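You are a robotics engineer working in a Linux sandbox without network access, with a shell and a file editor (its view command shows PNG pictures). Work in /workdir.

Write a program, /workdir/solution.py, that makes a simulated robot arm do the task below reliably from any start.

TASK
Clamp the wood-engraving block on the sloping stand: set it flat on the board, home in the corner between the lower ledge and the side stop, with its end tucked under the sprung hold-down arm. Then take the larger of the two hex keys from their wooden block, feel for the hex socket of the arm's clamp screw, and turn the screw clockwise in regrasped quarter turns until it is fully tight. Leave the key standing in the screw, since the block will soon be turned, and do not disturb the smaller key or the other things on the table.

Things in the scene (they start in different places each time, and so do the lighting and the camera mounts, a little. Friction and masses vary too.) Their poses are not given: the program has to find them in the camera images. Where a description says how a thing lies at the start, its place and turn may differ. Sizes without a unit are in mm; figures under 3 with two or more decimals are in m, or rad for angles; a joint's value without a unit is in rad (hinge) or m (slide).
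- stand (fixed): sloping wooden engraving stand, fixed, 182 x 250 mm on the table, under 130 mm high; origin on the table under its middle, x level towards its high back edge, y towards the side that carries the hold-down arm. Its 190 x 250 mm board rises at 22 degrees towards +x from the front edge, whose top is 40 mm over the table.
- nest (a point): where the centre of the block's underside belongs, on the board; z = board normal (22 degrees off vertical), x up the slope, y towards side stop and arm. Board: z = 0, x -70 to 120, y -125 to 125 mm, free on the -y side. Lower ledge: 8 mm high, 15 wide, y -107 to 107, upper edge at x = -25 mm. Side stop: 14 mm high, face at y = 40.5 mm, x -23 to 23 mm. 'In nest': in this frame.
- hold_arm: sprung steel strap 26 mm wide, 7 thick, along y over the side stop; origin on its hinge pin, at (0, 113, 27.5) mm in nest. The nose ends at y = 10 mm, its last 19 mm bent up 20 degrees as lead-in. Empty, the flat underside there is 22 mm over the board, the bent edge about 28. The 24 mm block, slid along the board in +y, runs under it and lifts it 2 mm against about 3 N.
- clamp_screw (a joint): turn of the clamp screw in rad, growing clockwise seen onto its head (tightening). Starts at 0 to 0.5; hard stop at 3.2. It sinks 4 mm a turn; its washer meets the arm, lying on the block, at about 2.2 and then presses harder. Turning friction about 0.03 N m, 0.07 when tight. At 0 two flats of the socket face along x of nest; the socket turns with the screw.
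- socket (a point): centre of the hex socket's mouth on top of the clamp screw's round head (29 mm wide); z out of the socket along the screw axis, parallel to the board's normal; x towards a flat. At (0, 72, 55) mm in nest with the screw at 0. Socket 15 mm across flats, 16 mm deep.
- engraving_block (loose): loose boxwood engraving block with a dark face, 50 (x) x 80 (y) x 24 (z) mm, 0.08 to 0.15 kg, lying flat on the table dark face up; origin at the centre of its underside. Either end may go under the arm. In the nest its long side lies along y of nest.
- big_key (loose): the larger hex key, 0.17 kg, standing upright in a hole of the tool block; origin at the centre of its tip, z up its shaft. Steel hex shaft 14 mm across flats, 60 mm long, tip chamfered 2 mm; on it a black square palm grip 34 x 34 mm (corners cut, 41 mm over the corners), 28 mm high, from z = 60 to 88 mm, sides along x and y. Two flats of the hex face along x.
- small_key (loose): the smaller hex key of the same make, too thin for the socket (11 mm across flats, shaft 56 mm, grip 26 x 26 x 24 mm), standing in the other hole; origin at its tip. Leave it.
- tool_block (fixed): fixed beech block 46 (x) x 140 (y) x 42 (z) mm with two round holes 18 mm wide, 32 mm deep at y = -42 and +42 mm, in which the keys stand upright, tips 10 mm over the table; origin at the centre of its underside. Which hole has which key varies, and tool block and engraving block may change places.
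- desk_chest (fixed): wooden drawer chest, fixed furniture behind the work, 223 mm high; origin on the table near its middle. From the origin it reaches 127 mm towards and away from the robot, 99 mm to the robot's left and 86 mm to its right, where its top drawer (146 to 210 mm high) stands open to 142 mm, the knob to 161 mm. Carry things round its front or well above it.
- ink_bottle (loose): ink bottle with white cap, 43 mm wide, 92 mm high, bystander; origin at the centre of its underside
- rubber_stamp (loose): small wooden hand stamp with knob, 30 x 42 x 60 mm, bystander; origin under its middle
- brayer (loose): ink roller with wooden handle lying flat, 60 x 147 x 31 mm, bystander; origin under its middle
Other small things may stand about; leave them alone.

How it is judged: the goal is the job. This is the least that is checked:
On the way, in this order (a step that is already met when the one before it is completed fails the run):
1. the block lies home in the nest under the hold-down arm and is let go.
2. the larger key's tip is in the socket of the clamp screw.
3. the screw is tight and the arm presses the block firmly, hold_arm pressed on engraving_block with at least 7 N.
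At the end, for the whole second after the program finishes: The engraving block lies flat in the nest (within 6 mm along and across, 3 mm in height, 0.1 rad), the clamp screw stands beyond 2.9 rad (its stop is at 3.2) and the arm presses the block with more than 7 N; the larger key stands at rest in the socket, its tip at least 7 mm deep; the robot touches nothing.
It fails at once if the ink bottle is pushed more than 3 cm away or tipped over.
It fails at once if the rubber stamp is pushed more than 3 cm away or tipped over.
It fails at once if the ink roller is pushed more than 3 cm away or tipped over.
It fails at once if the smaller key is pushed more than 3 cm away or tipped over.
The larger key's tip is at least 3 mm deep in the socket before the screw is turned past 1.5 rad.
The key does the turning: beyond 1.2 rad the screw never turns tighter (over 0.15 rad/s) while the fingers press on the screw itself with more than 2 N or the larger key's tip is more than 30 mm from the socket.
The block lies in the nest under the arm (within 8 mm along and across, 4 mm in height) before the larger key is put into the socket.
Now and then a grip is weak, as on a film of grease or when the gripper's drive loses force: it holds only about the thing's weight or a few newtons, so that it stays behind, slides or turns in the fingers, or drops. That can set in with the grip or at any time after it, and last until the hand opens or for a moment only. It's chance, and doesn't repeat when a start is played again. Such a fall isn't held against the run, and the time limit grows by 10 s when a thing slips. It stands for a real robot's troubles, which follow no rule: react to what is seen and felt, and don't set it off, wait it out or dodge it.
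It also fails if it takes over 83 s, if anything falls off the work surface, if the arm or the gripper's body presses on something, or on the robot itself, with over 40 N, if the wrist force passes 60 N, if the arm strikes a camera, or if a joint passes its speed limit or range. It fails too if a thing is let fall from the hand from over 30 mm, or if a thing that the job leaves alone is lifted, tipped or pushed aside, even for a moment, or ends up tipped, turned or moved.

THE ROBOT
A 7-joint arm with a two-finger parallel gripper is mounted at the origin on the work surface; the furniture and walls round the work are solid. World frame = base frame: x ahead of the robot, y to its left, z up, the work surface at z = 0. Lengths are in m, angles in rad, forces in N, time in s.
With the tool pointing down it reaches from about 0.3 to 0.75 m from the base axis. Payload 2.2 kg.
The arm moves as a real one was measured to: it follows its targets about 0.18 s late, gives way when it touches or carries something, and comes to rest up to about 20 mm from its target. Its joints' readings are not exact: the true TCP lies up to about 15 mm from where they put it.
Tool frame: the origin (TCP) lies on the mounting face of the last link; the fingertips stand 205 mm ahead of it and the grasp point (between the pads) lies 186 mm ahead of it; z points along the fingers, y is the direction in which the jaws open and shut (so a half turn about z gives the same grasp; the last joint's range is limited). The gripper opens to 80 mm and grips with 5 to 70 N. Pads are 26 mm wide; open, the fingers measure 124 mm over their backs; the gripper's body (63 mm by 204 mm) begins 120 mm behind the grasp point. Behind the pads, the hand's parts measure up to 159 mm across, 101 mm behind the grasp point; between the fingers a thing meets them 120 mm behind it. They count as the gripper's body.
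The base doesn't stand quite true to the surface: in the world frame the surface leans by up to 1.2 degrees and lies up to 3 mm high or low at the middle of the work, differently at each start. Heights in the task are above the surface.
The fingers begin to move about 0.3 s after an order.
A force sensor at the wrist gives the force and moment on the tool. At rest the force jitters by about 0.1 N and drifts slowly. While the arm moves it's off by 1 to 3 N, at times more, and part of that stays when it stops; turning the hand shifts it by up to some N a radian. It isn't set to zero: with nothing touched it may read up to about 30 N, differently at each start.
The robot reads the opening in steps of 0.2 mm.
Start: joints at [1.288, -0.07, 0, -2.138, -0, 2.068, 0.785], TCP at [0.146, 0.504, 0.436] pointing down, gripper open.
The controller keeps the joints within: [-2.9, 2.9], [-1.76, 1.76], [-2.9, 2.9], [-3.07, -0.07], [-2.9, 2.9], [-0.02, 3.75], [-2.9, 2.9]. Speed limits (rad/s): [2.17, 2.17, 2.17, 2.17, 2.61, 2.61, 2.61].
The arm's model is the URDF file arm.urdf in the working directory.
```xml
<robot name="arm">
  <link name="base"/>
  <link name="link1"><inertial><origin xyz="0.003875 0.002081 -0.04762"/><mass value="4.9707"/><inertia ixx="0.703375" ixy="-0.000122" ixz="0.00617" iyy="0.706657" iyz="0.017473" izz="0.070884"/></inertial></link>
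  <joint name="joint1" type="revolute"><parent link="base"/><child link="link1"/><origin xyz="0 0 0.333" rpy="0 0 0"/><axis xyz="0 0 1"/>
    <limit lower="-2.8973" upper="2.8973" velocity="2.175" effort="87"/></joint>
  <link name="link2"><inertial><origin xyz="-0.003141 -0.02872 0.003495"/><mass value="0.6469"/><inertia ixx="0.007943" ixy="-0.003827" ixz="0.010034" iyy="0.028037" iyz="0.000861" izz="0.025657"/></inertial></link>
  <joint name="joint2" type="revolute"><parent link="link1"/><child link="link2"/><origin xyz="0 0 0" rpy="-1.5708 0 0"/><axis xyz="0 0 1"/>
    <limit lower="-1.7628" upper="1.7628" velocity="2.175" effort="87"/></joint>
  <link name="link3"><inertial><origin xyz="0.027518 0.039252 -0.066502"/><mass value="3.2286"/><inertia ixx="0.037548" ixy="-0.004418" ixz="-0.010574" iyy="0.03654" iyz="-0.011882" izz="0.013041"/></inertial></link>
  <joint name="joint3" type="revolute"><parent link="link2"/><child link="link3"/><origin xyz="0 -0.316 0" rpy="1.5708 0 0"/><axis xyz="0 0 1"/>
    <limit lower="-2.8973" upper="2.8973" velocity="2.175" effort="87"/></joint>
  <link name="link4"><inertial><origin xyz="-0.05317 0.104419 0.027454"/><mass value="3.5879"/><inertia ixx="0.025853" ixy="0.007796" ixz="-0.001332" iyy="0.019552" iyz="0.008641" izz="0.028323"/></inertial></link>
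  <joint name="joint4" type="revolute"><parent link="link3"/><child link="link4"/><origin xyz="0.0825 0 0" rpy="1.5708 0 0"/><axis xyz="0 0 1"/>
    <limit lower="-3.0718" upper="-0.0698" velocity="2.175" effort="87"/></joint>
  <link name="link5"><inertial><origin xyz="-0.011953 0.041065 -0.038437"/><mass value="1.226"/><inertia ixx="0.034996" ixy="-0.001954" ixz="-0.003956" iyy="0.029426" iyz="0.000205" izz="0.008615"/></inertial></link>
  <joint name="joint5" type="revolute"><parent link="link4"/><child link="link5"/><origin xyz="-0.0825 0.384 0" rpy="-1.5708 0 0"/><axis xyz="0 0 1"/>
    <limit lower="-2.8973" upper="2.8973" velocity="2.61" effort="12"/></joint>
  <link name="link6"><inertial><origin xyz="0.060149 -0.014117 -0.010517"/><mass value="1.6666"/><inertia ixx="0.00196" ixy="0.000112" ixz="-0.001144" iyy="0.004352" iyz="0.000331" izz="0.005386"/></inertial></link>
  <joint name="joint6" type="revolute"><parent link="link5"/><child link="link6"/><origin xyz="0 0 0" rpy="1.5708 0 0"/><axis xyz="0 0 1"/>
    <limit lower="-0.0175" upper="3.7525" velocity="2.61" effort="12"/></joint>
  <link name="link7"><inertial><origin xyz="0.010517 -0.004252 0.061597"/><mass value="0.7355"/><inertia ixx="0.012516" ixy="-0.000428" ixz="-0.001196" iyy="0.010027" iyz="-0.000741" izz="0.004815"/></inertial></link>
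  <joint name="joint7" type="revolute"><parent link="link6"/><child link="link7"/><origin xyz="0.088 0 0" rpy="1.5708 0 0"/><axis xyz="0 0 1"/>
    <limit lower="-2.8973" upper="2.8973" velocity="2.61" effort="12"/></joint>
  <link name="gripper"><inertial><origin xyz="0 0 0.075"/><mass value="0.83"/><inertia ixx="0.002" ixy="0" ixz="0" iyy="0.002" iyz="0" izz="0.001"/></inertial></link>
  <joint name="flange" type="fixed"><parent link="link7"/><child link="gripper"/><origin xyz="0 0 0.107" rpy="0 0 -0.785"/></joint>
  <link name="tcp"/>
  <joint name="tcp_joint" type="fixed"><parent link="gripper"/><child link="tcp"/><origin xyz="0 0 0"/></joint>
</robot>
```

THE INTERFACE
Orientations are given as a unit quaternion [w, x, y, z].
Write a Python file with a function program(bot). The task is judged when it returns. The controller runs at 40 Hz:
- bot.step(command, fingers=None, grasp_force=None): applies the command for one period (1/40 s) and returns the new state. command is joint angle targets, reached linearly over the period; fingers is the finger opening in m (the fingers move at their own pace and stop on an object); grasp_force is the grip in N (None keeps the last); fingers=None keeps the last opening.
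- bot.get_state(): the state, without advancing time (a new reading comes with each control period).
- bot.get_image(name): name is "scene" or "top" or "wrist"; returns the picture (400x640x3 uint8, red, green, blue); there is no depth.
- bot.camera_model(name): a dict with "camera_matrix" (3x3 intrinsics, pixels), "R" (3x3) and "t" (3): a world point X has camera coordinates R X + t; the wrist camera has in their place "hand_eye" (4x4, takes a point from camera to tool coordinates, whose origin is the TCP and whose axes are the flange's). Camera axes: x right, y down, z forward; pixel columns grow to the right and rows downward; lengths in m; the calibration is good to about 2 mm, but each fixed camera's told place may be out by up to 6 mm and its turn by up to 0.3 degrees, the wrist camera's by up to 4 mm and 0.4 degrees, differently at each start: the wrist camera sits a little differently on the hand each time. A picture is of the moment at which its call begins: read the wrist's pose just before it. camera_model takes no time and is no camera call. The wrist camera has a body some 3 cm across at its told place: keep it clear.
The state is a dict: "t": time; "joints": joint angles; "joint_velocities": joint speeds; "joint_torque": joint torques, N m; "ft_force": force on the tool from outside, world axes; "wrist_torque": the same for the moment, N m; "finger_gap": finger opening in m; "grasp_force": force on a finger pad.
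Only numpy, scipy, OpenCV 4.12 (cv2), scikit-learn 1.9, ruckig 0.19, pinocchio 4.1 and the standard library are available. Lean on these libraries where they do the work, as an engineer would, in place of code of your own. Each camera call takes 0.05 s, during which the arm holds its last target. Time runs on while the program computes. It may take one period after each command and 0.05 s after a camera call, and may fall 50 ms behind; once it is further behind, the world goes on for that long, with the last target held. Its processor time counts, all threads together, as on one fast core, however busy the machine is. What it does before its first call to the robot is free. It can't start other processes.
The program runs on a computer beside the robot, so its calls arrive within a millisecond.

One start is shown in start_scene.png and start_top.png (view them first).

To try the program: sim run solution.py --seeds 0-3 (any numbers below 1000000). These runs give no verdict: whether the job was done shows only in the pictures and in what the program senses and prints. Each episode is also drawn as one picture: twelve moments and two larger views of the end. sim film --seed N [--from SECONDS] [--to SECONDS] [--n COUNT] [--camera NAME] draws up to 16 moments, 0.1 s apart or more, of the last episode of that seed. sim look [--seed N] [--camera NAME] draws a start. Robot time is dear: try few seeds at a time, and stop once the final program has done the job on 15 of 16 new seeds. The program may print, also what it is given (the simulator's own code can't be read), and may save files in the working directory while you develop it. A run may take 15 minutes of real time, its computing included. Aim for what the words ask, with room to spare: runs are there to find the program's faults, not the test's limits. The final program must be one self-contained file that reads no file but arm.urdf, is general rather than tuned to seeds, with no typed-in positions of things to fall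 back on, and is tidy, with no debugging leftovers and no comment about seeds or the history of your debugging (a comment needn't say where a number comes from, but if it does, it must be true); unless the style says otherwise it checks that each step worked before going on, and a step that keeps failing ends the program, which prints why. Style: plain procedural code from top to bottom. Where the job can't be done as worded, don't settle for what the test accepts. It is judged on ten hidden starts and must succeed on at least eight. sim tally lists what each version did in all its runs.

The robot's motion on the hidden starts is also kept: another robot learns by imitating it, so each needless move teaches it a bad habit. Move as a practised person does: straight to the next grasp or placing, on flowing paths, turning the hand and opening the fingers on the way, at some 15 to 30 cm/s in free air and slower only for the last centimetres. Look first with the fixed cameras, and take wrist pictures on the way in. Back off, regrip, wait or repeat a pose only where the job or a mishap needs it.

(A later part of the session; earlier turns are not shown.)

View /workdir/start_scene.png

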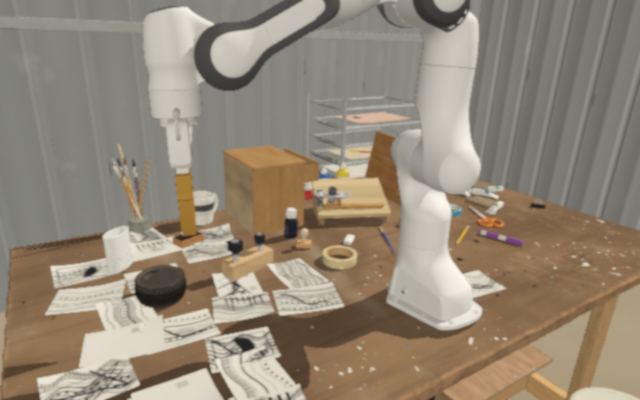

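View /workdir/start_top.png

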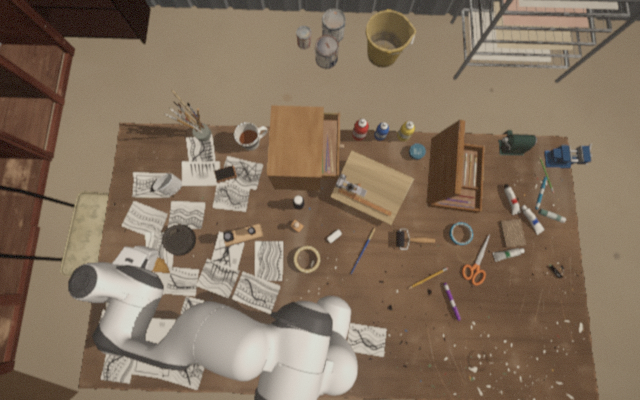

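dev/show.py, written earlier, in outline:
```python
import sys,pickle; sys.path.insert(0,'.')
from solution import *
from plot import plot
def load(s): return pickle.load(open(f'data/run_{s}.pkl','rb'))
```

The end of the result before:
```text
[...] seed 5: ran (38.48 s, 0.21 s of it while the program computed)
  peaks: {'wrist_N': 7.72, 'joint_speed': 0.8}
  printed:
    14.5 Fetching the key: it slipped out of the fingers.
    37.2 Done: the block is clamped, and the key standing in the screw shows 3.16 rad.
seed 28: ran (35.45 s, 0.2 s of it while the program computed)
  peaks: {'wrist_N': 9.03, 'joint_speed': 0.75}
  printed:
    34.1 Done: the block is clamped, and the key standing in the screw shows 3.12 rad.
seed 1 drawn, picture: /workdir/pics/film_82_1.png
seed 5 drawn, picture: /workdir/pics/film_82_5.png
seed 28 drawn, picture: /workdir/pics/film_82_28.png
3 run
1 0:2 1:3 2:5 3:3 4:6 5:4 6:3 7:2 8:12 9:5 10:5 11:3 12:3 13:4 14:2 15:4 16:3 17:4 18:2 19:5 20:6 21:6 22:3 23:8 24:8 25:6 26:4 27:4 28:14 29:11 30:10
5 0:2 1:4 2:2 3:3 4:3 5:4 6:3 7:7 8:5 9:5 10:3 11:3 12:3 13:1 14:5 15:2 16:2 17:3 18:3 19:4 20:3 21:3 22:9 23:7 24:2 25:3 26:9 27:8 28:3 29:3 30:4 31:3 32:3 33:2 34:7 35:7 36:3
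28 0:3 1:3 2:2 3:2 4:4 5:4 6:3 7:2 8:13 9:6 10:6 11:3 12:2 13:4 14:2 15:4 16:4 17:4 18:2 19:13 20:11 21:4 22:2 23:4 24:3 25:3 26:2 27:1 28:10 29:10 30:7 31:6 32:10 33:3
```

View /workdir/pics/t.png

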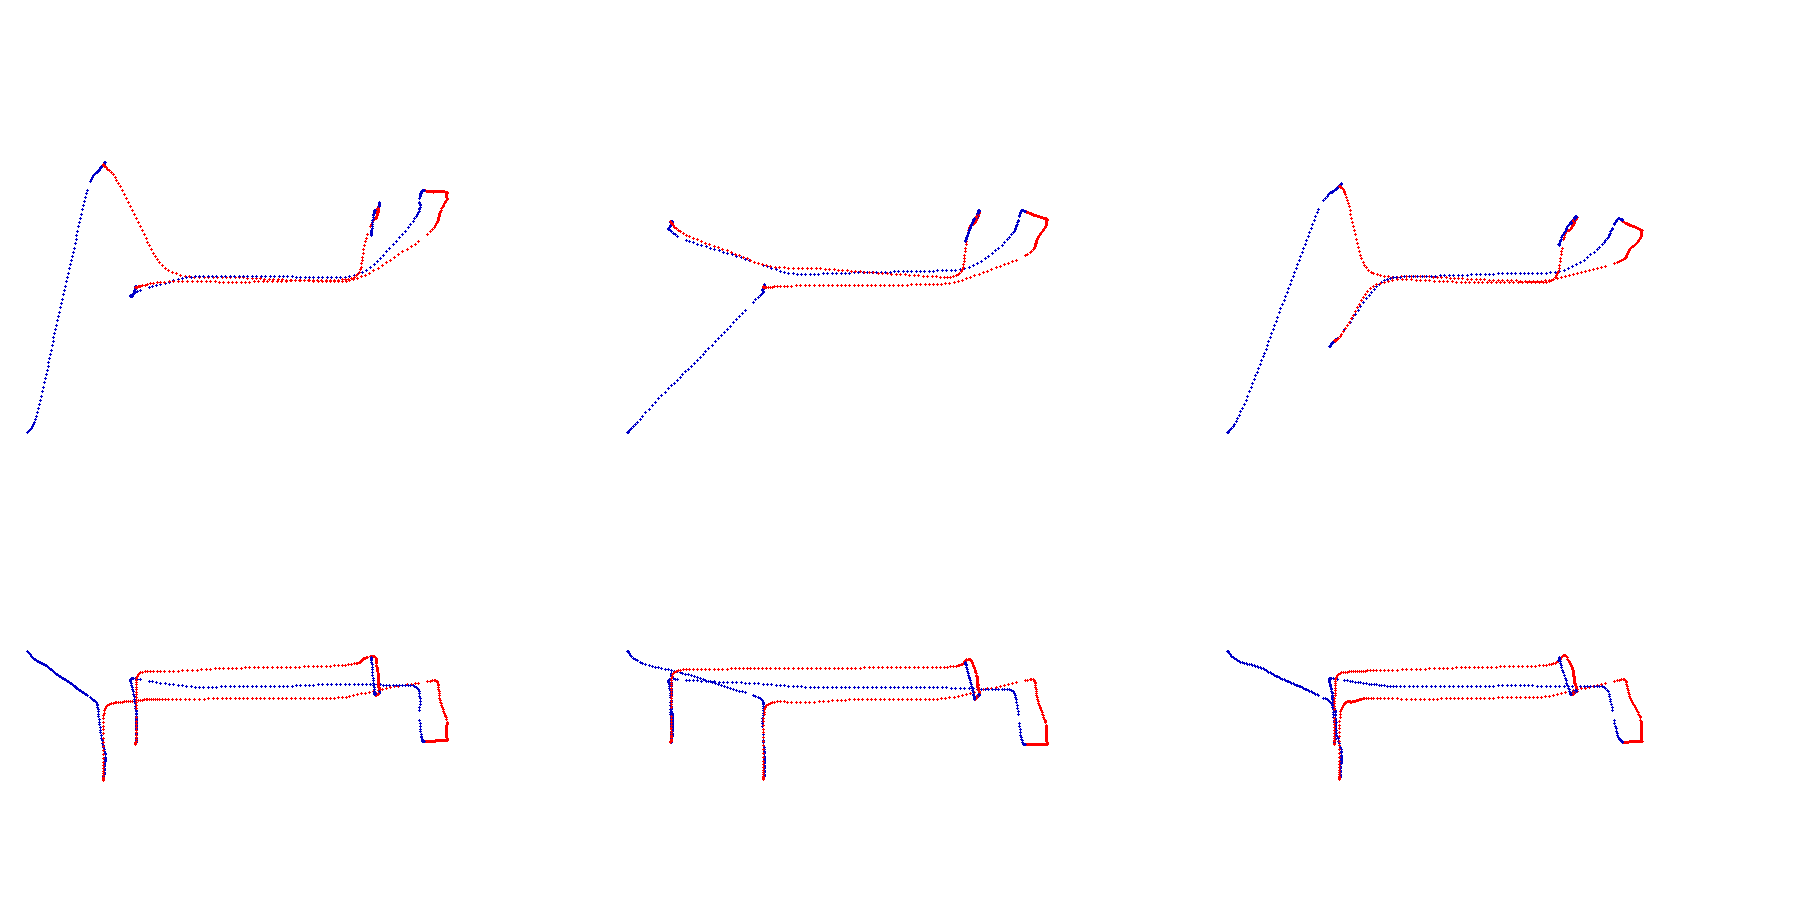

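```bash
cd /workdir && md5sum solution.py && sim run solution.py --seeds 200-207
```

```text
2dc3826965a86e46bc83f7f6e219033a  solution.py
seed 200: ran (34.57 s, 0.22 s of it while the program computed)
  peaks (forces smoothed over 0.04 s; joint_speed as a share of its limit): {'wrist_N': 10.51, 'joint_speed': 0.71}
  printed:
    Done: the block is clamped, and the key standing in the screw shows 3.13 rad.
seed 201: ran (32.49 s, 0.14 s of it while the program computed)
  peaks (forces smoothed over 0.04 s; joint_speed as a share of its limit): {'wrist_N': 12.18, 'joint_speed': 0.64}
  printed:
    Done: the block is clamped, and the key standing in the screw shows 3.19 rad.
seed 202: ran (32.74 s, 0.22 s of it while the program computed)
  peaks (forces smoothed over 0.04 s; joint_speed as a share of its limit): {'wrist_N': 14.38, 'joint_speed': 0.6}
  printed:
    Done: the block is clamped, and the key standing in the screw shows 3.15 rad.
seed 203: ran (16.37 s, 0.2 s of it while the program computed)
  peaks (forces smoothed over 0.04 s; joint_speed as a share of its limit): {'wrist_N': 4.14, 'joint_speed': 0.39}
  printed:
    Fetching the key: the larger key is not standing in the tool block.
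    Fetching the key: the larger key is not standing in the tool block.
    Fetching the key: the larger key is not standing in the tool block.
    Fetching the key: the larger key is not standing in the tool block.
    Stopped: fetching the key keeps going wrong.
seed 204: ran (35.94 s, 0.17 s of it while the program computed)
  peaks (forces smoothed over 0.04 s; joint_speed as a share of its limit): {'wrist_N': 11.87, 'joint_speed': 0.67}
  printed:
    Nesting the block: it slipped out of the fingers.
    Done: the block is clamped, and the key standing in the screw shows 3.17 rad.
seed 205: ran (36.71 s, 0.13 s of it while the program computed)
  peaks (forces smoothed over 0.04 s; joint_speed as a share of its limit): {'wrist_N': 14.48, 'joint_speed': 0.72}
  printed:
    Nesting the block: it slipped out of the fingers.
    Done: the block is clamped, and the key standing in the screw shows 3.16 rad.
seed 206: ran (35.98 s, 0.16 s of it while the program computed)
  peaks (forces smoothed over 0.04 s; joint_speed as a share of its limit): {'wrist_N': 10.34, 'joint_speed': 0.81}
  printed:
    Done: the block is clamped, and the key standing in the screw shows 3.18 rad.
seed 207: ran (32.76 s, 0.16 s of it while the program computed)
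  peaks (forces smoothed over 0.04 s; joint_speed as a share of its limit): {'wrist_N': 16.11, 'joint_speed': 0.66}
  printed:
    Done: the block is clamped, and the key standing in the screw shows 3.25 rad.
seed 200 drawn, picture: /workdir/pics/film_90_200.png
seed 201 drawn, picture: /workdir/pics/film_90_201.png
seed 202 drawn, picture: /workdir/pics/film_90_202.png
seed 203 drawn, picture: /workdir/pics/film_90_203.png
seed 204 drawn, picture: /workdir/pics/film_90_204.png
seed 205 drawn, picture: /workdir/pics/film_90_205.png
seed 206 drawn, picture: /workdir/pics/film_90_206.png
seed 207 drawn, picture: /workdir/pics/film_90_207.png
8 run
```

View /workdir/pics/film_90_203.png

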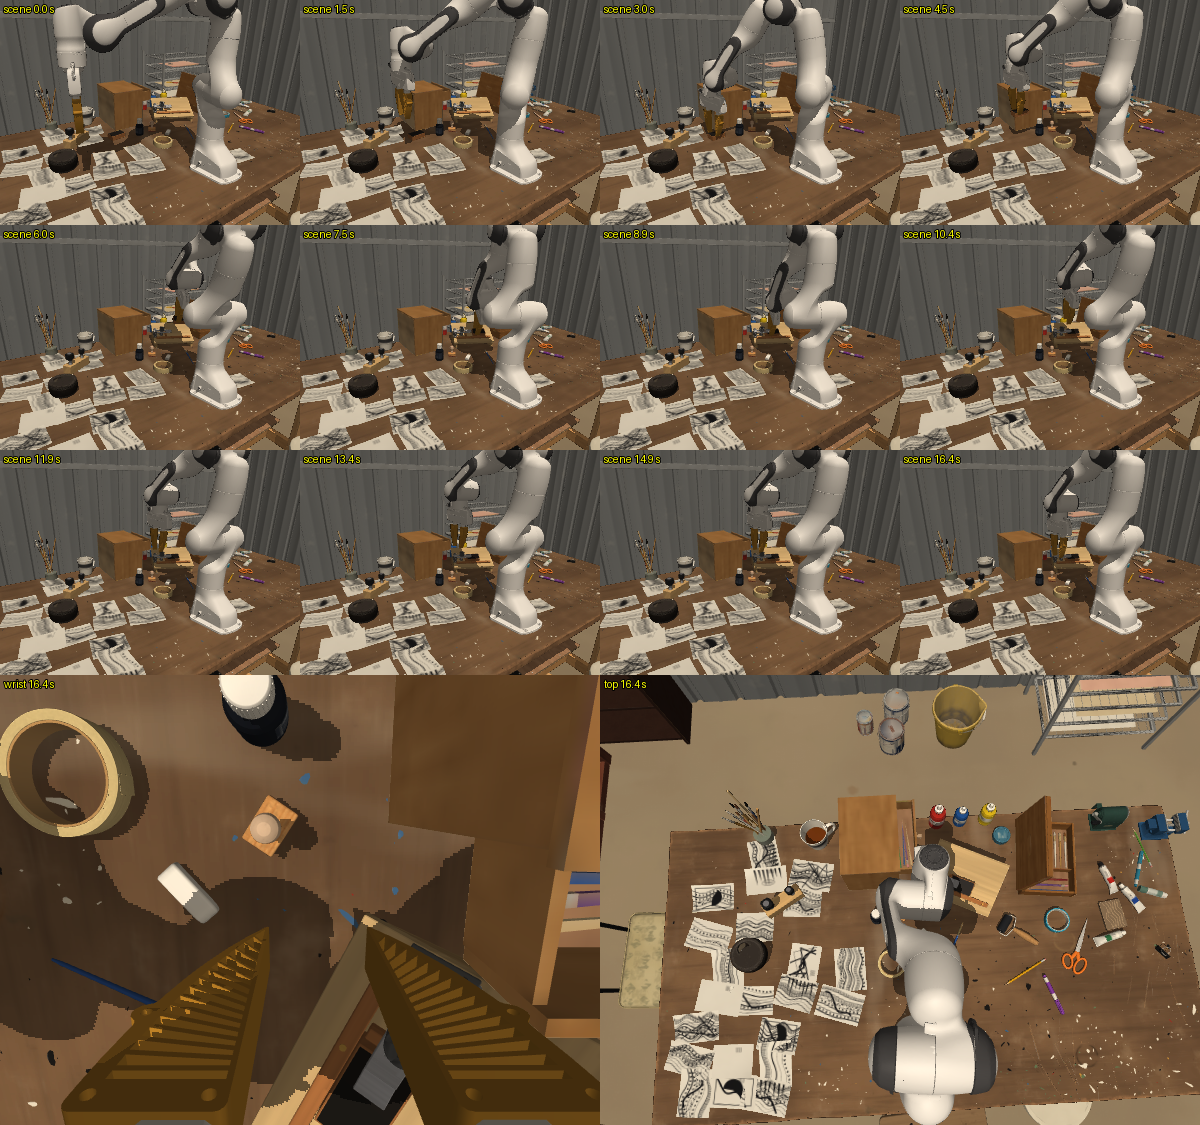

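```bash
cd /workdir && cat dev/cap.py; cat dev/ren.py; sed -n 100,200p solution.py
```

```text
import numpy as np, pickle, os, time
def program(bot):
    d={}
    d['state']=bot.get_state()
    for n in ('top','scene','wrist'):
        d[n]=bot.get_image(n); d[n+'_m']=bot.camera_model(n)
    k=len([f for f in os.listdir('data') if f.startswith('start')])
    fn='data/start_%d.pkl'%time.time_ns()
    pickle.dump(d,open(fn,'wb'))
    print(fn)
    np.set_printoptions(precision=4,suppress=True)
import re,os,sys
seed=None
for l in open(sys.argv[1]):
    m=re.match(r'seed (\d+)',l)
    if m: seed=int(m.group(1))
    m=re.search(r'data/(\w+?)_\d{15,}\.pkl',l)
    if m: os.rename(m.group(0),'data/%s_%d.pkl'%(m.group(1),seed))
SCREW_STOP = 3.2


# ---------------------------------------------------------------- finding things in the top picture

def project(P, points):
    h = points @ P[:, :3].T + P[:, 3]
    return h[..., :2] / h[..., 2:]


def sample(image, pixels):
    return cv2.remap(image, pixels.astype(np.float32), None, cv2.INTER_LINEAR, borderValue=(np.nan,) * 4)


def block_score(face, *sides):
    sides = np.array([side.mean(0) for side in sides])
    return 0.3 * sides.mean(0) + 0.7 * sides.min(0) - face.mean(0) - 1.5 * face.std(0)


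def holder_score(middle, rim, key_a, key_b, *sides):
    return (middle.mean(0) - middle.std(0) + rim.mean(0) - np.maximum(key_a.mean(0), key_b.mean(0))
            - np.max([side.mean(0) for side in sides], 0))


def stand_score(board, arm, *sides):
    return board.mean(0) - board.std(0) - 0.4 * arm.mean(0) - 0.6 * np.vstack(sides).mean(0)


def chest_score(top, *sides):
    return top.mean(0) - top.std(0) - np.vstack(sides).mean(0)


# Groups of points on and round each thing, in the order in which its score takes them.
BLOCK_PROBES = [grid([-15, 0, 15], [-30, -15, 0, 15, 30], 24)] + surround(31, 46, 24)
HOLDER_PROBES = [grid([-16, 0, 16], [-10, 0, 10], 42), grid([-17, 17], [-63, -25, 25, 63], 42),
                 grid([-6, 6], [-48, -36], 85), grid([-6, 6], [36, 48], 85)] + surround(35, 82, 35)
STAND_PROBES = [apply(NEST_IN_STAND, points) for points in
                [np.vstack([grid([-60, 50, 110], [-115, -60, 0, 60, 115], 0), grid([0], [-115, -60, -15], 0)]),
                 grid([-6, 6], [20, 45, 70, 95, 115], 32)] + [apply(shift(25), side) for side in surround(107, 137, 0)]]
CHEST_PROBES = [grid([-118, -40, 40, 118], [-77, 0, 90], 223), grid([-138, 138], [-60, 0, 70], 223),
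                grid([-90, 0, 90], [-100, 110], 223)]


def best_placing(channel, P, probes, score, spots, yaws):
    points, cuts = np.vstack(probes), np.cumsum([len(group) for group in probes])[:-1]
    origins = (spots @ P[:, :3].T + P[:, 3]).astype(np.float32)
    best = (None, -np.inf)
    for yaw in yaws:
        h = origins + (apply(spin(yaw), points) @ P[:, :3].T).astype(np.float32)[:, None]
        scores = np.nan_to_num(score(*np.split(sample(channel, h[..., :2] / h[..., 2:]), cuts)), nan=-1)
        if scores.max() > best[1]:
            best = (pose(spots[scores.argmax()], (0, 0, yaw)), scores.max())
    return best


def search(channel, P, probes, score, step, yaws, area=((0.25, 0.8), (-0.6, 0.6)), bright=True):
    """Pose and score of the best match in an area of the plane z = 0; by default all that the arm reaches."""
    (x0, x1), (y0, y1) = area
    spots = np.mgrid[x0:x1:step, y0:y1:step, 0:1].reshape(3, -1).T
    level = sample(channel, project(P, spots[None] + (0, 0, probes[0][:, 2].mean())))[0]
    level = np.nan_to_num(level if bright else -level, nan=-np.inf)
    T, _ = best_placing(channel, P, probes, score, spots[np.argsort(level)[-len(spots) // 6:]], yaws)
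    nearby = T[:3, 3] + np.mgrid[-4:5, -4:5, 0:1].reshape(3, -1).T * step / 4
    return best_placing(channel, P, probes, score, nearby, heading(T) + np.linspace(-0.2, 0.2, 13))


def channels(image):
    """Two views of a picture: how far from black each pixel is, and how much like pale wood."""
    r, g, b = cv2.split(cv2.GaussianBlur(image.astype(np.float32), (0, 0), 0.7))
    return np.log(g + 2 * abs(r - b) + 20), np.sqrt(np.maximum(g - b, 0) * g)


def search_block(image, P, **where):
    warm, _ = channels(image)
    return search(warm, P, BLOCK_PROBES, block_score, 5 * MM, np.arange(0, np.pi, 0.15), bright=False, **where)


def top_picture(bot):
    camera = bot.camera_model("top")
    return bot.get_image("top"), np.array(camera["camera_matrix"]) @ np.c_[camera["R"], camera["t"]]


def survey(bot):
    """Rough poses of everything the job needs."""
    image, P = top_picture(bot)
    warm, wood = channels(image)
    block, block_match = search_block(image, P)
    holder, holder_match = search(wood, P, HOLDER_PROBES, holder_score, 6 * MM, np.arange(0, np.pi, 0.15))
    stand, stand_match = search(wood, P, STAND_PROBES, stand_score, 10 * MM, np.arange(-np.pi, np.pi, 0.12))
    chest, chest_match = search(wood, P, CHEST_PROBES, chest_score, 10 * MM, [0])
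    for name, match, least in (("block", block_match, 0.15), ("tool block", holder_match, 20),
                               ("stand", stand_match, 10), ("chest", chest_match, 10)):
        if match < least:
            raise Failure(f"the {name} is not to be seen in the top picture")
    nest, _ = refine(SimpleNamespace(features=features(image), P=P), STAND, stand @ NEST_IN_STAND, ON_THE_TABLE)
    ring = prism(polygon(16, 16), 80)   # black on the larger key, past the rim of the smaller one
    key = min((holder @ shift(0, y, 10) for y in (-42, 42)),
              key=lambda place: sample(warm, project(P, apply(place, ring)[None])).mean())
    return SimpleNamespace(block=block, key=pose(key[:3, 3]), nest=nest, chest_in_nest=inv(nest) @ chest, screw=None)
```

```bash
cd /workdir && (sim run dev/cap.py --seeds 203; sim run dev/cap.py --seeds 50-89) > /tmp/o.txt; python3 dev/ren.py /tmp/o.txt; ls data | grep -c start
cat > dev/a28.py <<'E'
from show import *
import glob,re
ims=[]
seeds=sorted(int(re.findall(r'\d+',f)[0]) for f in glob.glob('data/start_*.pkl'))
for s in seeds:
    d=pickle.load(open(f'data/start_{s}.pkl','rb'))
    class B:
        camera_model=lambda _,n:d[n+'_m']; get_image=lambda _,n:d[n]
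    img,P=top_picture(B()); warm,wood=channels(img); row=[]
    for ch,pr,sc,st,yw,br,r in ((warm,BLOCK_PROBES,block_score,5,np.arange(0,np.pi,.15),False,16),(wood,HOLDER_PROBES,holder_score,6,np.arange(0,np.pi,.15),True,22),(wood,STAND_PROBES,stand_score,10,np.arange(-np.pi,np.pi,.12),True,30),(wood,CHEST_PROBES,chest_score,10,[0],True,30)):
        T,a=search(ch,P,pr,sc,st*MM,yw,bright=br); c=ch.copy(); cv2.circle(c,tuple(int(x) for x in project(P,apply(T,pr[0].mean(0)))),r,float('nan'),-1); T2,b=search(c,P,pr,sc,st*MM,yw,bright=br)
        row.append('%5.2f %5.2f (%4d %4d %4.1f)'%(a,b,*(T[:2,3]*1e3),heading(T)))
    print('%3d'%s,' | '.join(row))
E
python3 dev/a28.py
```

```text
81
  0  0.64  0.22 ( 556  410  0.0) | 74.70 48.13 ( 331  324  0.8) | 45.87 15.71 ( 517 -197 -0.5) | 30.22 11.10 ( 637  100 -0.0)
  1  0.70  0.19 ( 578  387  0.5) | 94.17 22.90 ( 394  297  0.6) | 42.12 12.04 ( 575 -152 -0.1) | 28.28 13.44 ( 630  107 -0.0)
  2  0.55  0.24 ( 562  415  0.2) | 68.08 34.16 ( 316  315  0.3) | 51.11 15.46 ( 490 -192 -0.5) | 33.22  4.51 ( 637  100 -0.0)
  3  0.63  0.15 ( 568  385  0.7) | 92.16 34.87 ( 356  259  0.4) | 45.85 13.32 ( 505 -235 -0.3) | 30.05  7.71 ( 630   95  0.0)
  4  0.46  0.20 ( 516  390  0.7) | 91.15 44.57 ( 332  322  0.4) | 49.87 16.61 ( 520 -169 -0.5) | 29.05 15.11 ( 627  102 -0.0)
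  5  0.64  0.18 ( 380  277  0.4) | 83.15 36.75 ( 497  394  0.3) | 47.10 16.61 ( 537 -175 -0.4) | 27.63 18.76 ( 630   97 -0.0)
  6  0.46  0.13 ( 360  302  0.9) | 94.08 35.56 ( 544  423  0.4) | 37.14 12.30 ( 532 -194 -0.3) | 22.84  9.32 ( 637   97 -0.0)
  7  0.58  0.20 ( 515  446  0.4) | 91.04 34.74 ( 338  274  0.9) | 40.12 12.90 ( 517 -189 -0.4) | 27.98  7.71 ( 632  100 -0.0)
  8  0.55  0.14 ( 386  326  0.3) | 128.22 38.56 ( 554  367  0.4) | 44.55 16.15 ( 532 -189 -0.2) | 28.55  9.06 ( 632  100 -0.0)
  9  0.47  0.16 ( 348  285  0.3) | 97.96 36.80 ( 517  451  0.9) | 48.18 14.05 ( 535 -180 -0.2) | 29.27  6.89 ( 640  105 -0.0)
 10  0.51  0.10 ( 593  388  0.4) | 88.19 29.17 ( 355  289  0.9) | 48.98 16.43 ( 562 -235 -0.5) | 27.22 12.03 ( 635  100 -0.0)
 11  0.62  0.23 ( 380  320  0.8) | 77.70 40.25 ( 500  427  0.3) | 46.37 15.24 ( 505 -189 -0.5) | 29.36 10.87 ( 620  100 -0.0)
 12  0.47  0.19 ( 522  322  0.7) | 82.94 39.39 ( 386  306  0.3) | 43.45 16.58 ( 535 -167 -0.5) | 29.87 15.95 ( 630  104 -0.0)
 13  0.45  0.12 ( 553  398  1.0) | 87.79 28.77 ( 359  322  0.3) | 31.26 13.56 ( 542 -162 -0.4) | 27.96 10.23 ( 637  100 -0.0)
 14  0.85  0.29 ( 398  241  3.1) | 89.85 34.65 ( 511  423  0.8) | 47.56 16.62 ( 535 -187 -0.1) | 26.62 11.90 ( 627  109  0.0)
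 15  0.54  0.15 ( 367  277  1.1) | 79.59 32.03 ( 502  372  0.5) | 38.19 13.87 ( 517 -182 -0.5) | 25.00 13.81 ( 630  100 -0.0)
 16  0.48  0.16 ( 567  326  0.6) | 86.08 33.47 ( 293  328  0.9) | 42.04 13.97 ( 497 -175 -0.4) | 29.03  7.01 ( 630   97 -0.0)
 17  0.41  0.22 ( 396  262  0.6) | 72.05 22.02 ( 472  379  0.7) | 33.94 13.57 ( 510 -232 -0.4) | 25.68  8.01 ( 625  100 -0.0)
 18  0.65  0.21 ( 362  287  1.0) | 81.30 44.29 ( 545  405  0.7) | 44.64 12.65 ( 520 -180 -0.5) | 27.03  9.67 ( 630  104 -0.0)
 19  0.52  0.12 ( 325  330  0.7) | 65.05 32.51 ( 536  397  0.6) | 47.01 14.49 ( 547 -185 -0.5) | 26.75 11.36 ( 632  107  0.0)
 20  0.54  0.26 ( 350  267  0.3) | 81.50 28.20 ( 554  363  0.9) | 50.66 16.53 ( 560 -204 -0.3) | 22.79 12.70 ( 627  100  0.0)
 21  0.52  0.19 ( 372  225  0.6) | 83.39 30.49 ( 548  426  0.3) | 46.09 15.96 ( 565 -192 -0.5) | 28.17 12.74 ( 642  107  0.0)
 22  0.57  0.19 ( 375  212  0.2) | 110.10 39.83 ( 559  399  0.8) | 51.06 16.99 ( 560 -244 -0.2) | 29.60 11.00 ( 632  100 -0.0)
 23  0.76  0.16 ( 554  413  0.3) | 54.23 45.22 ( 344  294  0.5) | 51.38 11.43 ( 522 -189 -0.5) | 24.87  9.49 ( 632   97 -0.0)
 24  0.32  0.23 ( 587  352  0.3) | 96.12 26.57 ( 343  324  0.4) | 43.78 12.29 ( 505 -182 -0.3) | 28.02  8.82 ( 625  107 -0.0)
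 25  0.48  0.18 ( 568  298  0.9) | 61.64 21.02 ( 356  262  0.9) | 35.64 15.73 ( 535 -254 -0.4) | 27.53 10.36 ( 630  102 -0.0)
 26  0.59  0.11 ( 368  236  0.2) | 86.60 35.24 ( 508  415  0.4) | 37.89 12.89 ( 495 -202 -0.2) | 28.55  9.21 ( 625  105  0.0)
 27  0.57  0.20 ( 583  332  0.4) | 82.71 29.08 ( 356  300  0.4) | 44.44 14.19 ( 557 -219 -0.4) | 28.74  9.03 ( 635   97 -0.0)
 28  0.55  0.16 ( 546  330  1.1) | 94.82 37.30 ( 322  309  0.9) | 48.90 17.50 ( 525 -164 -0.5) | 30.57 13.08 ( 630  107 -0.0)
 29  0.68  0.15 ( 544  316  0.9) | 80.66 28.87 ( 316  310  0.5) | 49.29 13.24 ( 495 -164 -0.4) | 28.53  8.49 ( 627  107 -0.0)
 30  0.68  0.29 ( 325  307  1.0) | 72.91 24.79 ( 512  448  0.3) | 44.13 11.60 ( 495 -172 -0.3) | 28.49  8.86 ( 622  100  0.0)
 31  0.38  0.21 ( 581  320  1.0) | 91.18 33.80 ( 400  268  0.4) | 45.37 15.84 ( 582 -249 -0.3) | 30.99 10.25 ( 637  102 -0.0)
 32  0.68  0.20 ( 426  307  0.8) | 94.75 37.59 ( 514  468  0.7) | 41.08 12.26 ( 495 -154 -0.4) | 24.77 11.38 ( 632  112 -0.0)
 33  0.59  0.23 ( 577  398  0.0) | 78.74 47.28 ( 352  313  0.6) | 50.84 17.63 ( 542 -175 -0.4) | 27.81 17.30 ( 635  102 -0.0)
 34  0.45  0.16 ( 313  288  1.1) | 96.98 28.21 ( 532  364  0.9) | 37.93 15.59 ( 512 -224 -0.3) | 26.08  7.90 ( 627   95 -0.0)
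 35  0.39  0.13 ( 335  255  0.4) | 74.25 31.34 ( 494  358  0.9) | 35.86 13.66 ( 510 -214 -0.1) | 25.99  6.79 ( 632  100 -0.0)
 36  0.29  0.15 ( 543  335  0.3) | 81.49 28.48 ( 329  265  0.8) | 37.90 14.86 ( 505 -224 -0.3) | 26.74 10.54 ( 630  100 -0.0)
 37  0.47  0.20 ( 486  415  0.9) | 97.06 43.81 ( 349  298  0.3) | 43.39 13.59 ( 555 -172 -0.2) | 28.13 11.88 ( 637  107 -0.0)
 38  0.47  0.18 ( 432  277  0.0) | 105.94 43.32 ( 575  397  0.6) | 43.96 12.69 ( 562 -184 -0.2) | 26.83 13.04 ( 632  107 -0.0)
 39  0.63  0.13 ( 362  321  1.0) | 93.03 36.41 ( 533  448  0.4) | 41.80 17.19 ( 532 -164 -0.4) | 28.52 13.14 ( 632   97 -0.0)
 50  0.56  0.32 ( 531  430  0.5) | 82.05 37.05 ( 359  307  0.7) | 32.68 12.92 ( 555 -157 -0.1) | 31.11 11.74 ( 625   95 -0.0)
 51  0.62  0.13 ( 373  297  1.1) | 89.84 41.93 ( 505  397  0.8) | 41.87 13.33 ( 522 -189 -0.4) | 26.39 12.31 ( 627  107 -0.0)
 52  0.72  0.18 ( 525  452  0.7) | 45.37 59.79 ( 757 -310  0.6) | 53.75 17.32 ( 560 -204 -0.5) | 28.40  8.73 ( 632   95 -0.0)
 53  0.68  0.23 ( 413  287  0.4) | 75.99 36.70 ( 562  399  0.8) | 47.24 15.76 ( 565 -192 -0.1) | 28.99 10.40 ( 632  100  0.0)
 54  0.43  0.14 ( 363  257  0.9) | 78.55 31.22 ( 509  393  0.3) | 34.20 12.54 ( 522 -199 -0.3) | 25.69  6.74 ( 640   97  0.0)
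 55  0.58  0.30 ( 378  312  0.9) | 84.03 43.28 ( 505  388  0.9) | 42.48 14.76 ( 530 -194 -0.4) | 29.86  9.99 ( 627  102 -0.0)
 56  0.65  0.22 ( 570  361  0.6) | 65.76 30.04 ( 346  297  0.6) | 40.52 13.46 ( 537 -219 -0.2) | 30.33  7.82 ( 635   97  0.0)
 57  0.74  0.14 ( 380  245  0.4) | 87.91 43.10 ( 508  369  0.8) | 45.22 13.22 ( 527 -207 -0.4) | 25.36 12.72 ( 632  100  0.0)
 58  0.56  0.14 ( 393  245  0.3) | 87.90 34.05 ( 548  381  0.4) | 42.08 12.34 ( 527 -167 -0.4) | 21.58  8.89 ( 635   95 -0.0)
 59  0.56  0.16 ( 381  308  0.8) | 92.21 36.56 ( 478  346  0.9) | 47.12 16.05 ( 505 -209 -0.4) | 27.49  8.82 ( 627  100 -0.0)
 60  0.40  0.19 ( 573  434  0.1) | 75.97 32.17 ( 356  298  0.9) | 47.34 14.77 ( 532 -217 -0.1) | 26.31  6.63 ( 635   97 -0.0)
 61  0.45  0.18 ( 366  320  0.7) | 98.51 47.08 ( 545  417  0.9) | 50.98 15.62 ( 545 -189 -0.2) | 31.20 14.79 ( 630   97  0.0)
 62  0.74  0.14 ( 436  231  0.1) | 74.17 38.93 ( 535  430  0.9) | 43.82 15.73 ( 540 -169 -0.4) | 26.75 14.45 ( 622  105  0.0)
 63  0.37  0.16 ( 525  337  0.5) | 66.86 21.94 ( 316  270  0.4) | 34.43 14.82 ( 505 -207 -0.3) | 25.59  6.31 ( 630   95 -0.0)
 64  0.46  0.21 ( 316  296  0.7) | 83.19 35.23 ( 515  403  0.7) | 45.13 16.27 ( 532 -162 -0.4) | 28.10  8.45 ( 640  104 -0.0)
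 65  0.68  0.30 ( 365  251  0.2) | 61.07 29.10 ( 545  406  0.3) | 51.66 18.21 ( 510 -194 -0.4) | 29.26 10.83 ( 632  102 -0.0)
 66  0.59  0.17 ( 423  260  0.4) | 92.98 30.62 ( 536  379  0.5) | 42.43 16.50 ( 565 -224 -0.3) | 29.81 14.12 ( 627   95 -0.0)
 67  0.41  0.23 ( 538  387  0.3) | 64.71 33.48 ( 365  282  0.5) | 50.85 14.91 ( 557 -247 -0.4) | 27.59  6.58 ( 637   97 -0.0)
 68  0.48  0.20 ( 600  397  0.8) | 66.74 23.27 ( 374  310  0.6) | 33.05 11.56 ( 550 -149 -0.3) | 26.78  6.84 ( 640  104 -0.0)
 69  0.45  0.18 ( 515  390  0.7) | 74.08 27.86 ( 329  313  0.6) | 45.60 13.23 ( 532 -185 -0.2) | 25.73  7.02 ( 627   95 -0.0)
 70  0.56  0.11 ( 520  405  0.3) | 62.88 41.95 ( 379  318  0.3) | 44.81 10.96 ( 540 -154 -0.1) | 24.88  3.87 ( 627  102 -0.0)
 71  0.47  0.11 ( 338  310  0.5) | 69.36 28.30 ( 542  382  0.4) | 35.02  9.44 ( 552 -182 -0.3) | 22.88 12.41 ( 625  105 -0.0)
 72  0.46  0.18 ( 591  307  0.4) | 68.99 32.18 ( 371  283  0.3) | 45.64 13.16 ( 582 -254 -0.5) | 23.99  9.90 ( 637  102 -0.0)
 73  0.42  0.23 ( 408  326  0.3) | 87.96 28.16 ( 482  399  0.4) | 44.18 13.28 ( 502 -185 -0.1) | 32.07 15.13 ( 627   97 -0.0)
 74  0.90  0.22 ( 435  286  1.2) | 82.02 24.63 ( 491  387  0.8) | 42.07 14.44 ( 520 -207 -0.3) | 23.92 10.40 ( 630   97  0.0)
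 75  0.37  0.30 ( 507  395  0.9) | 93.07 33.69 ( 365  277  0.9) | 44.39 17.13 ( 517 -217 -0.2) | 31.72 10.52 ( 627  100 -0.0)
 76  0.69  0.22 ( 375  301  0.1) | 83.22 24.34 ( 499  409  1.0) | 30.33 11.23 ( 545 -144 -0.2) | 28.87  5.74 ( 630  109  0.0)
 77  0.80  0.17 ( 508  388  0.6) | 83.48 39.00 ( 332  303  0.3) | 47.17 17.35 ( 535 -194 -0.4) | 26.91 15.47 ( 637  107  0.0)
 78  0.66  0.25 ( 556  410  0.3) | 96.87 27.24 ( 376  319  0.4) | 44.73 11.03 ( 547 -147 -0.2) | 31.56  5.36 ( 640   97  0.0)
 79  0.44  0.11 ( 530  397  0.8) | 76.58 35.45 ( 355  277  0.5) | 43.39 10.75 ( 572 -245 -0.5) | 20.11  8.54 ( 625  104 -0.0)
 80  0.57  0.17 ( 571  336  0.3) | 89.75 31.59 ( 383  262  0.8) | 52.25 14.33 ( 565 -249 -0.3) | 30.68  9.75 ( 627  102  0.0)
 81  0.45  0.17 ( 492  406  1.1) | 64.89 30.30 ( 314  315  0.3) | 44.34 13.18 ( 500 -182 -0.3) | 25.55  6.32 ( 620  102 -0.0)
 82  0.41  0.19 ( 547  430  0.4) | 93.71 31.26 ( 397  309  0.5) | 39.83  8.76 ( 585 -157 -0.1) | 28.04 19.57 ( 627   97 -0.0)
 83  0.34  0.16 ( 515  406  0.9) | 92.01 31.19 ( 376  277  0.6) | 41.59 13.11 ( 555 -247 -0.4) | 26.73  9.29 ( 640  102 -0.0)
 84  0.70  0.18 ( 392  330  0.4) | 89.76 23.49 ( 557  421  0.4) | 39.18  9.25 ( 587 -164 -0.2) | 26.01 16.83 ( 635   95 -0.0)
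 85  0.51  0.16 ( 536  423  0.5) | 90.33 31.69 ( 359  282  0.7) | 40.31 14.47 ( 527 -209 -0.3) | 25.63 10.50 ( 635   97 -0.0)
 86  0.57  0.15 ( 531  450  0.5) | 44.51 28.54 ( 352  321  0.3) | 35.75 13.92 ( 545 -189 -0.3) | 23.61  9.16 ( 630  102 -0.0)
 87  0.59  0.29 ( 382  215  0.2) | 80.86 34.63 ( 517  345  0.6) | 44.13 14.88 ( 535 -209 -0.3) | 26.86  5.91 ( 627  102  0.0)
 88  0.59  0.16 ( 588  317  0.8) | 77.59 25.12 ( 347  274  0.4) | 43.46 12.27 ( 525 -189 -0.2) | 29.09  7.25 ( 637  102 -0.0)
 89  0.78  0.27 ( 536  450  1.1) | 81.65 35.48 ( 319  292  0.8) | 44.94 17.29 ( 510 -172 -0.5) | 26.87  8.98 ( 635   97 -0.0)
203  0.51  0.17 ( 436  237  0.1) | 52.38 52.27 ( 490  -65  1.2) | 48.40 13.78 ( 512 -192 -0.4) | 22.01  5.47 ( 630  112  0.0)
```

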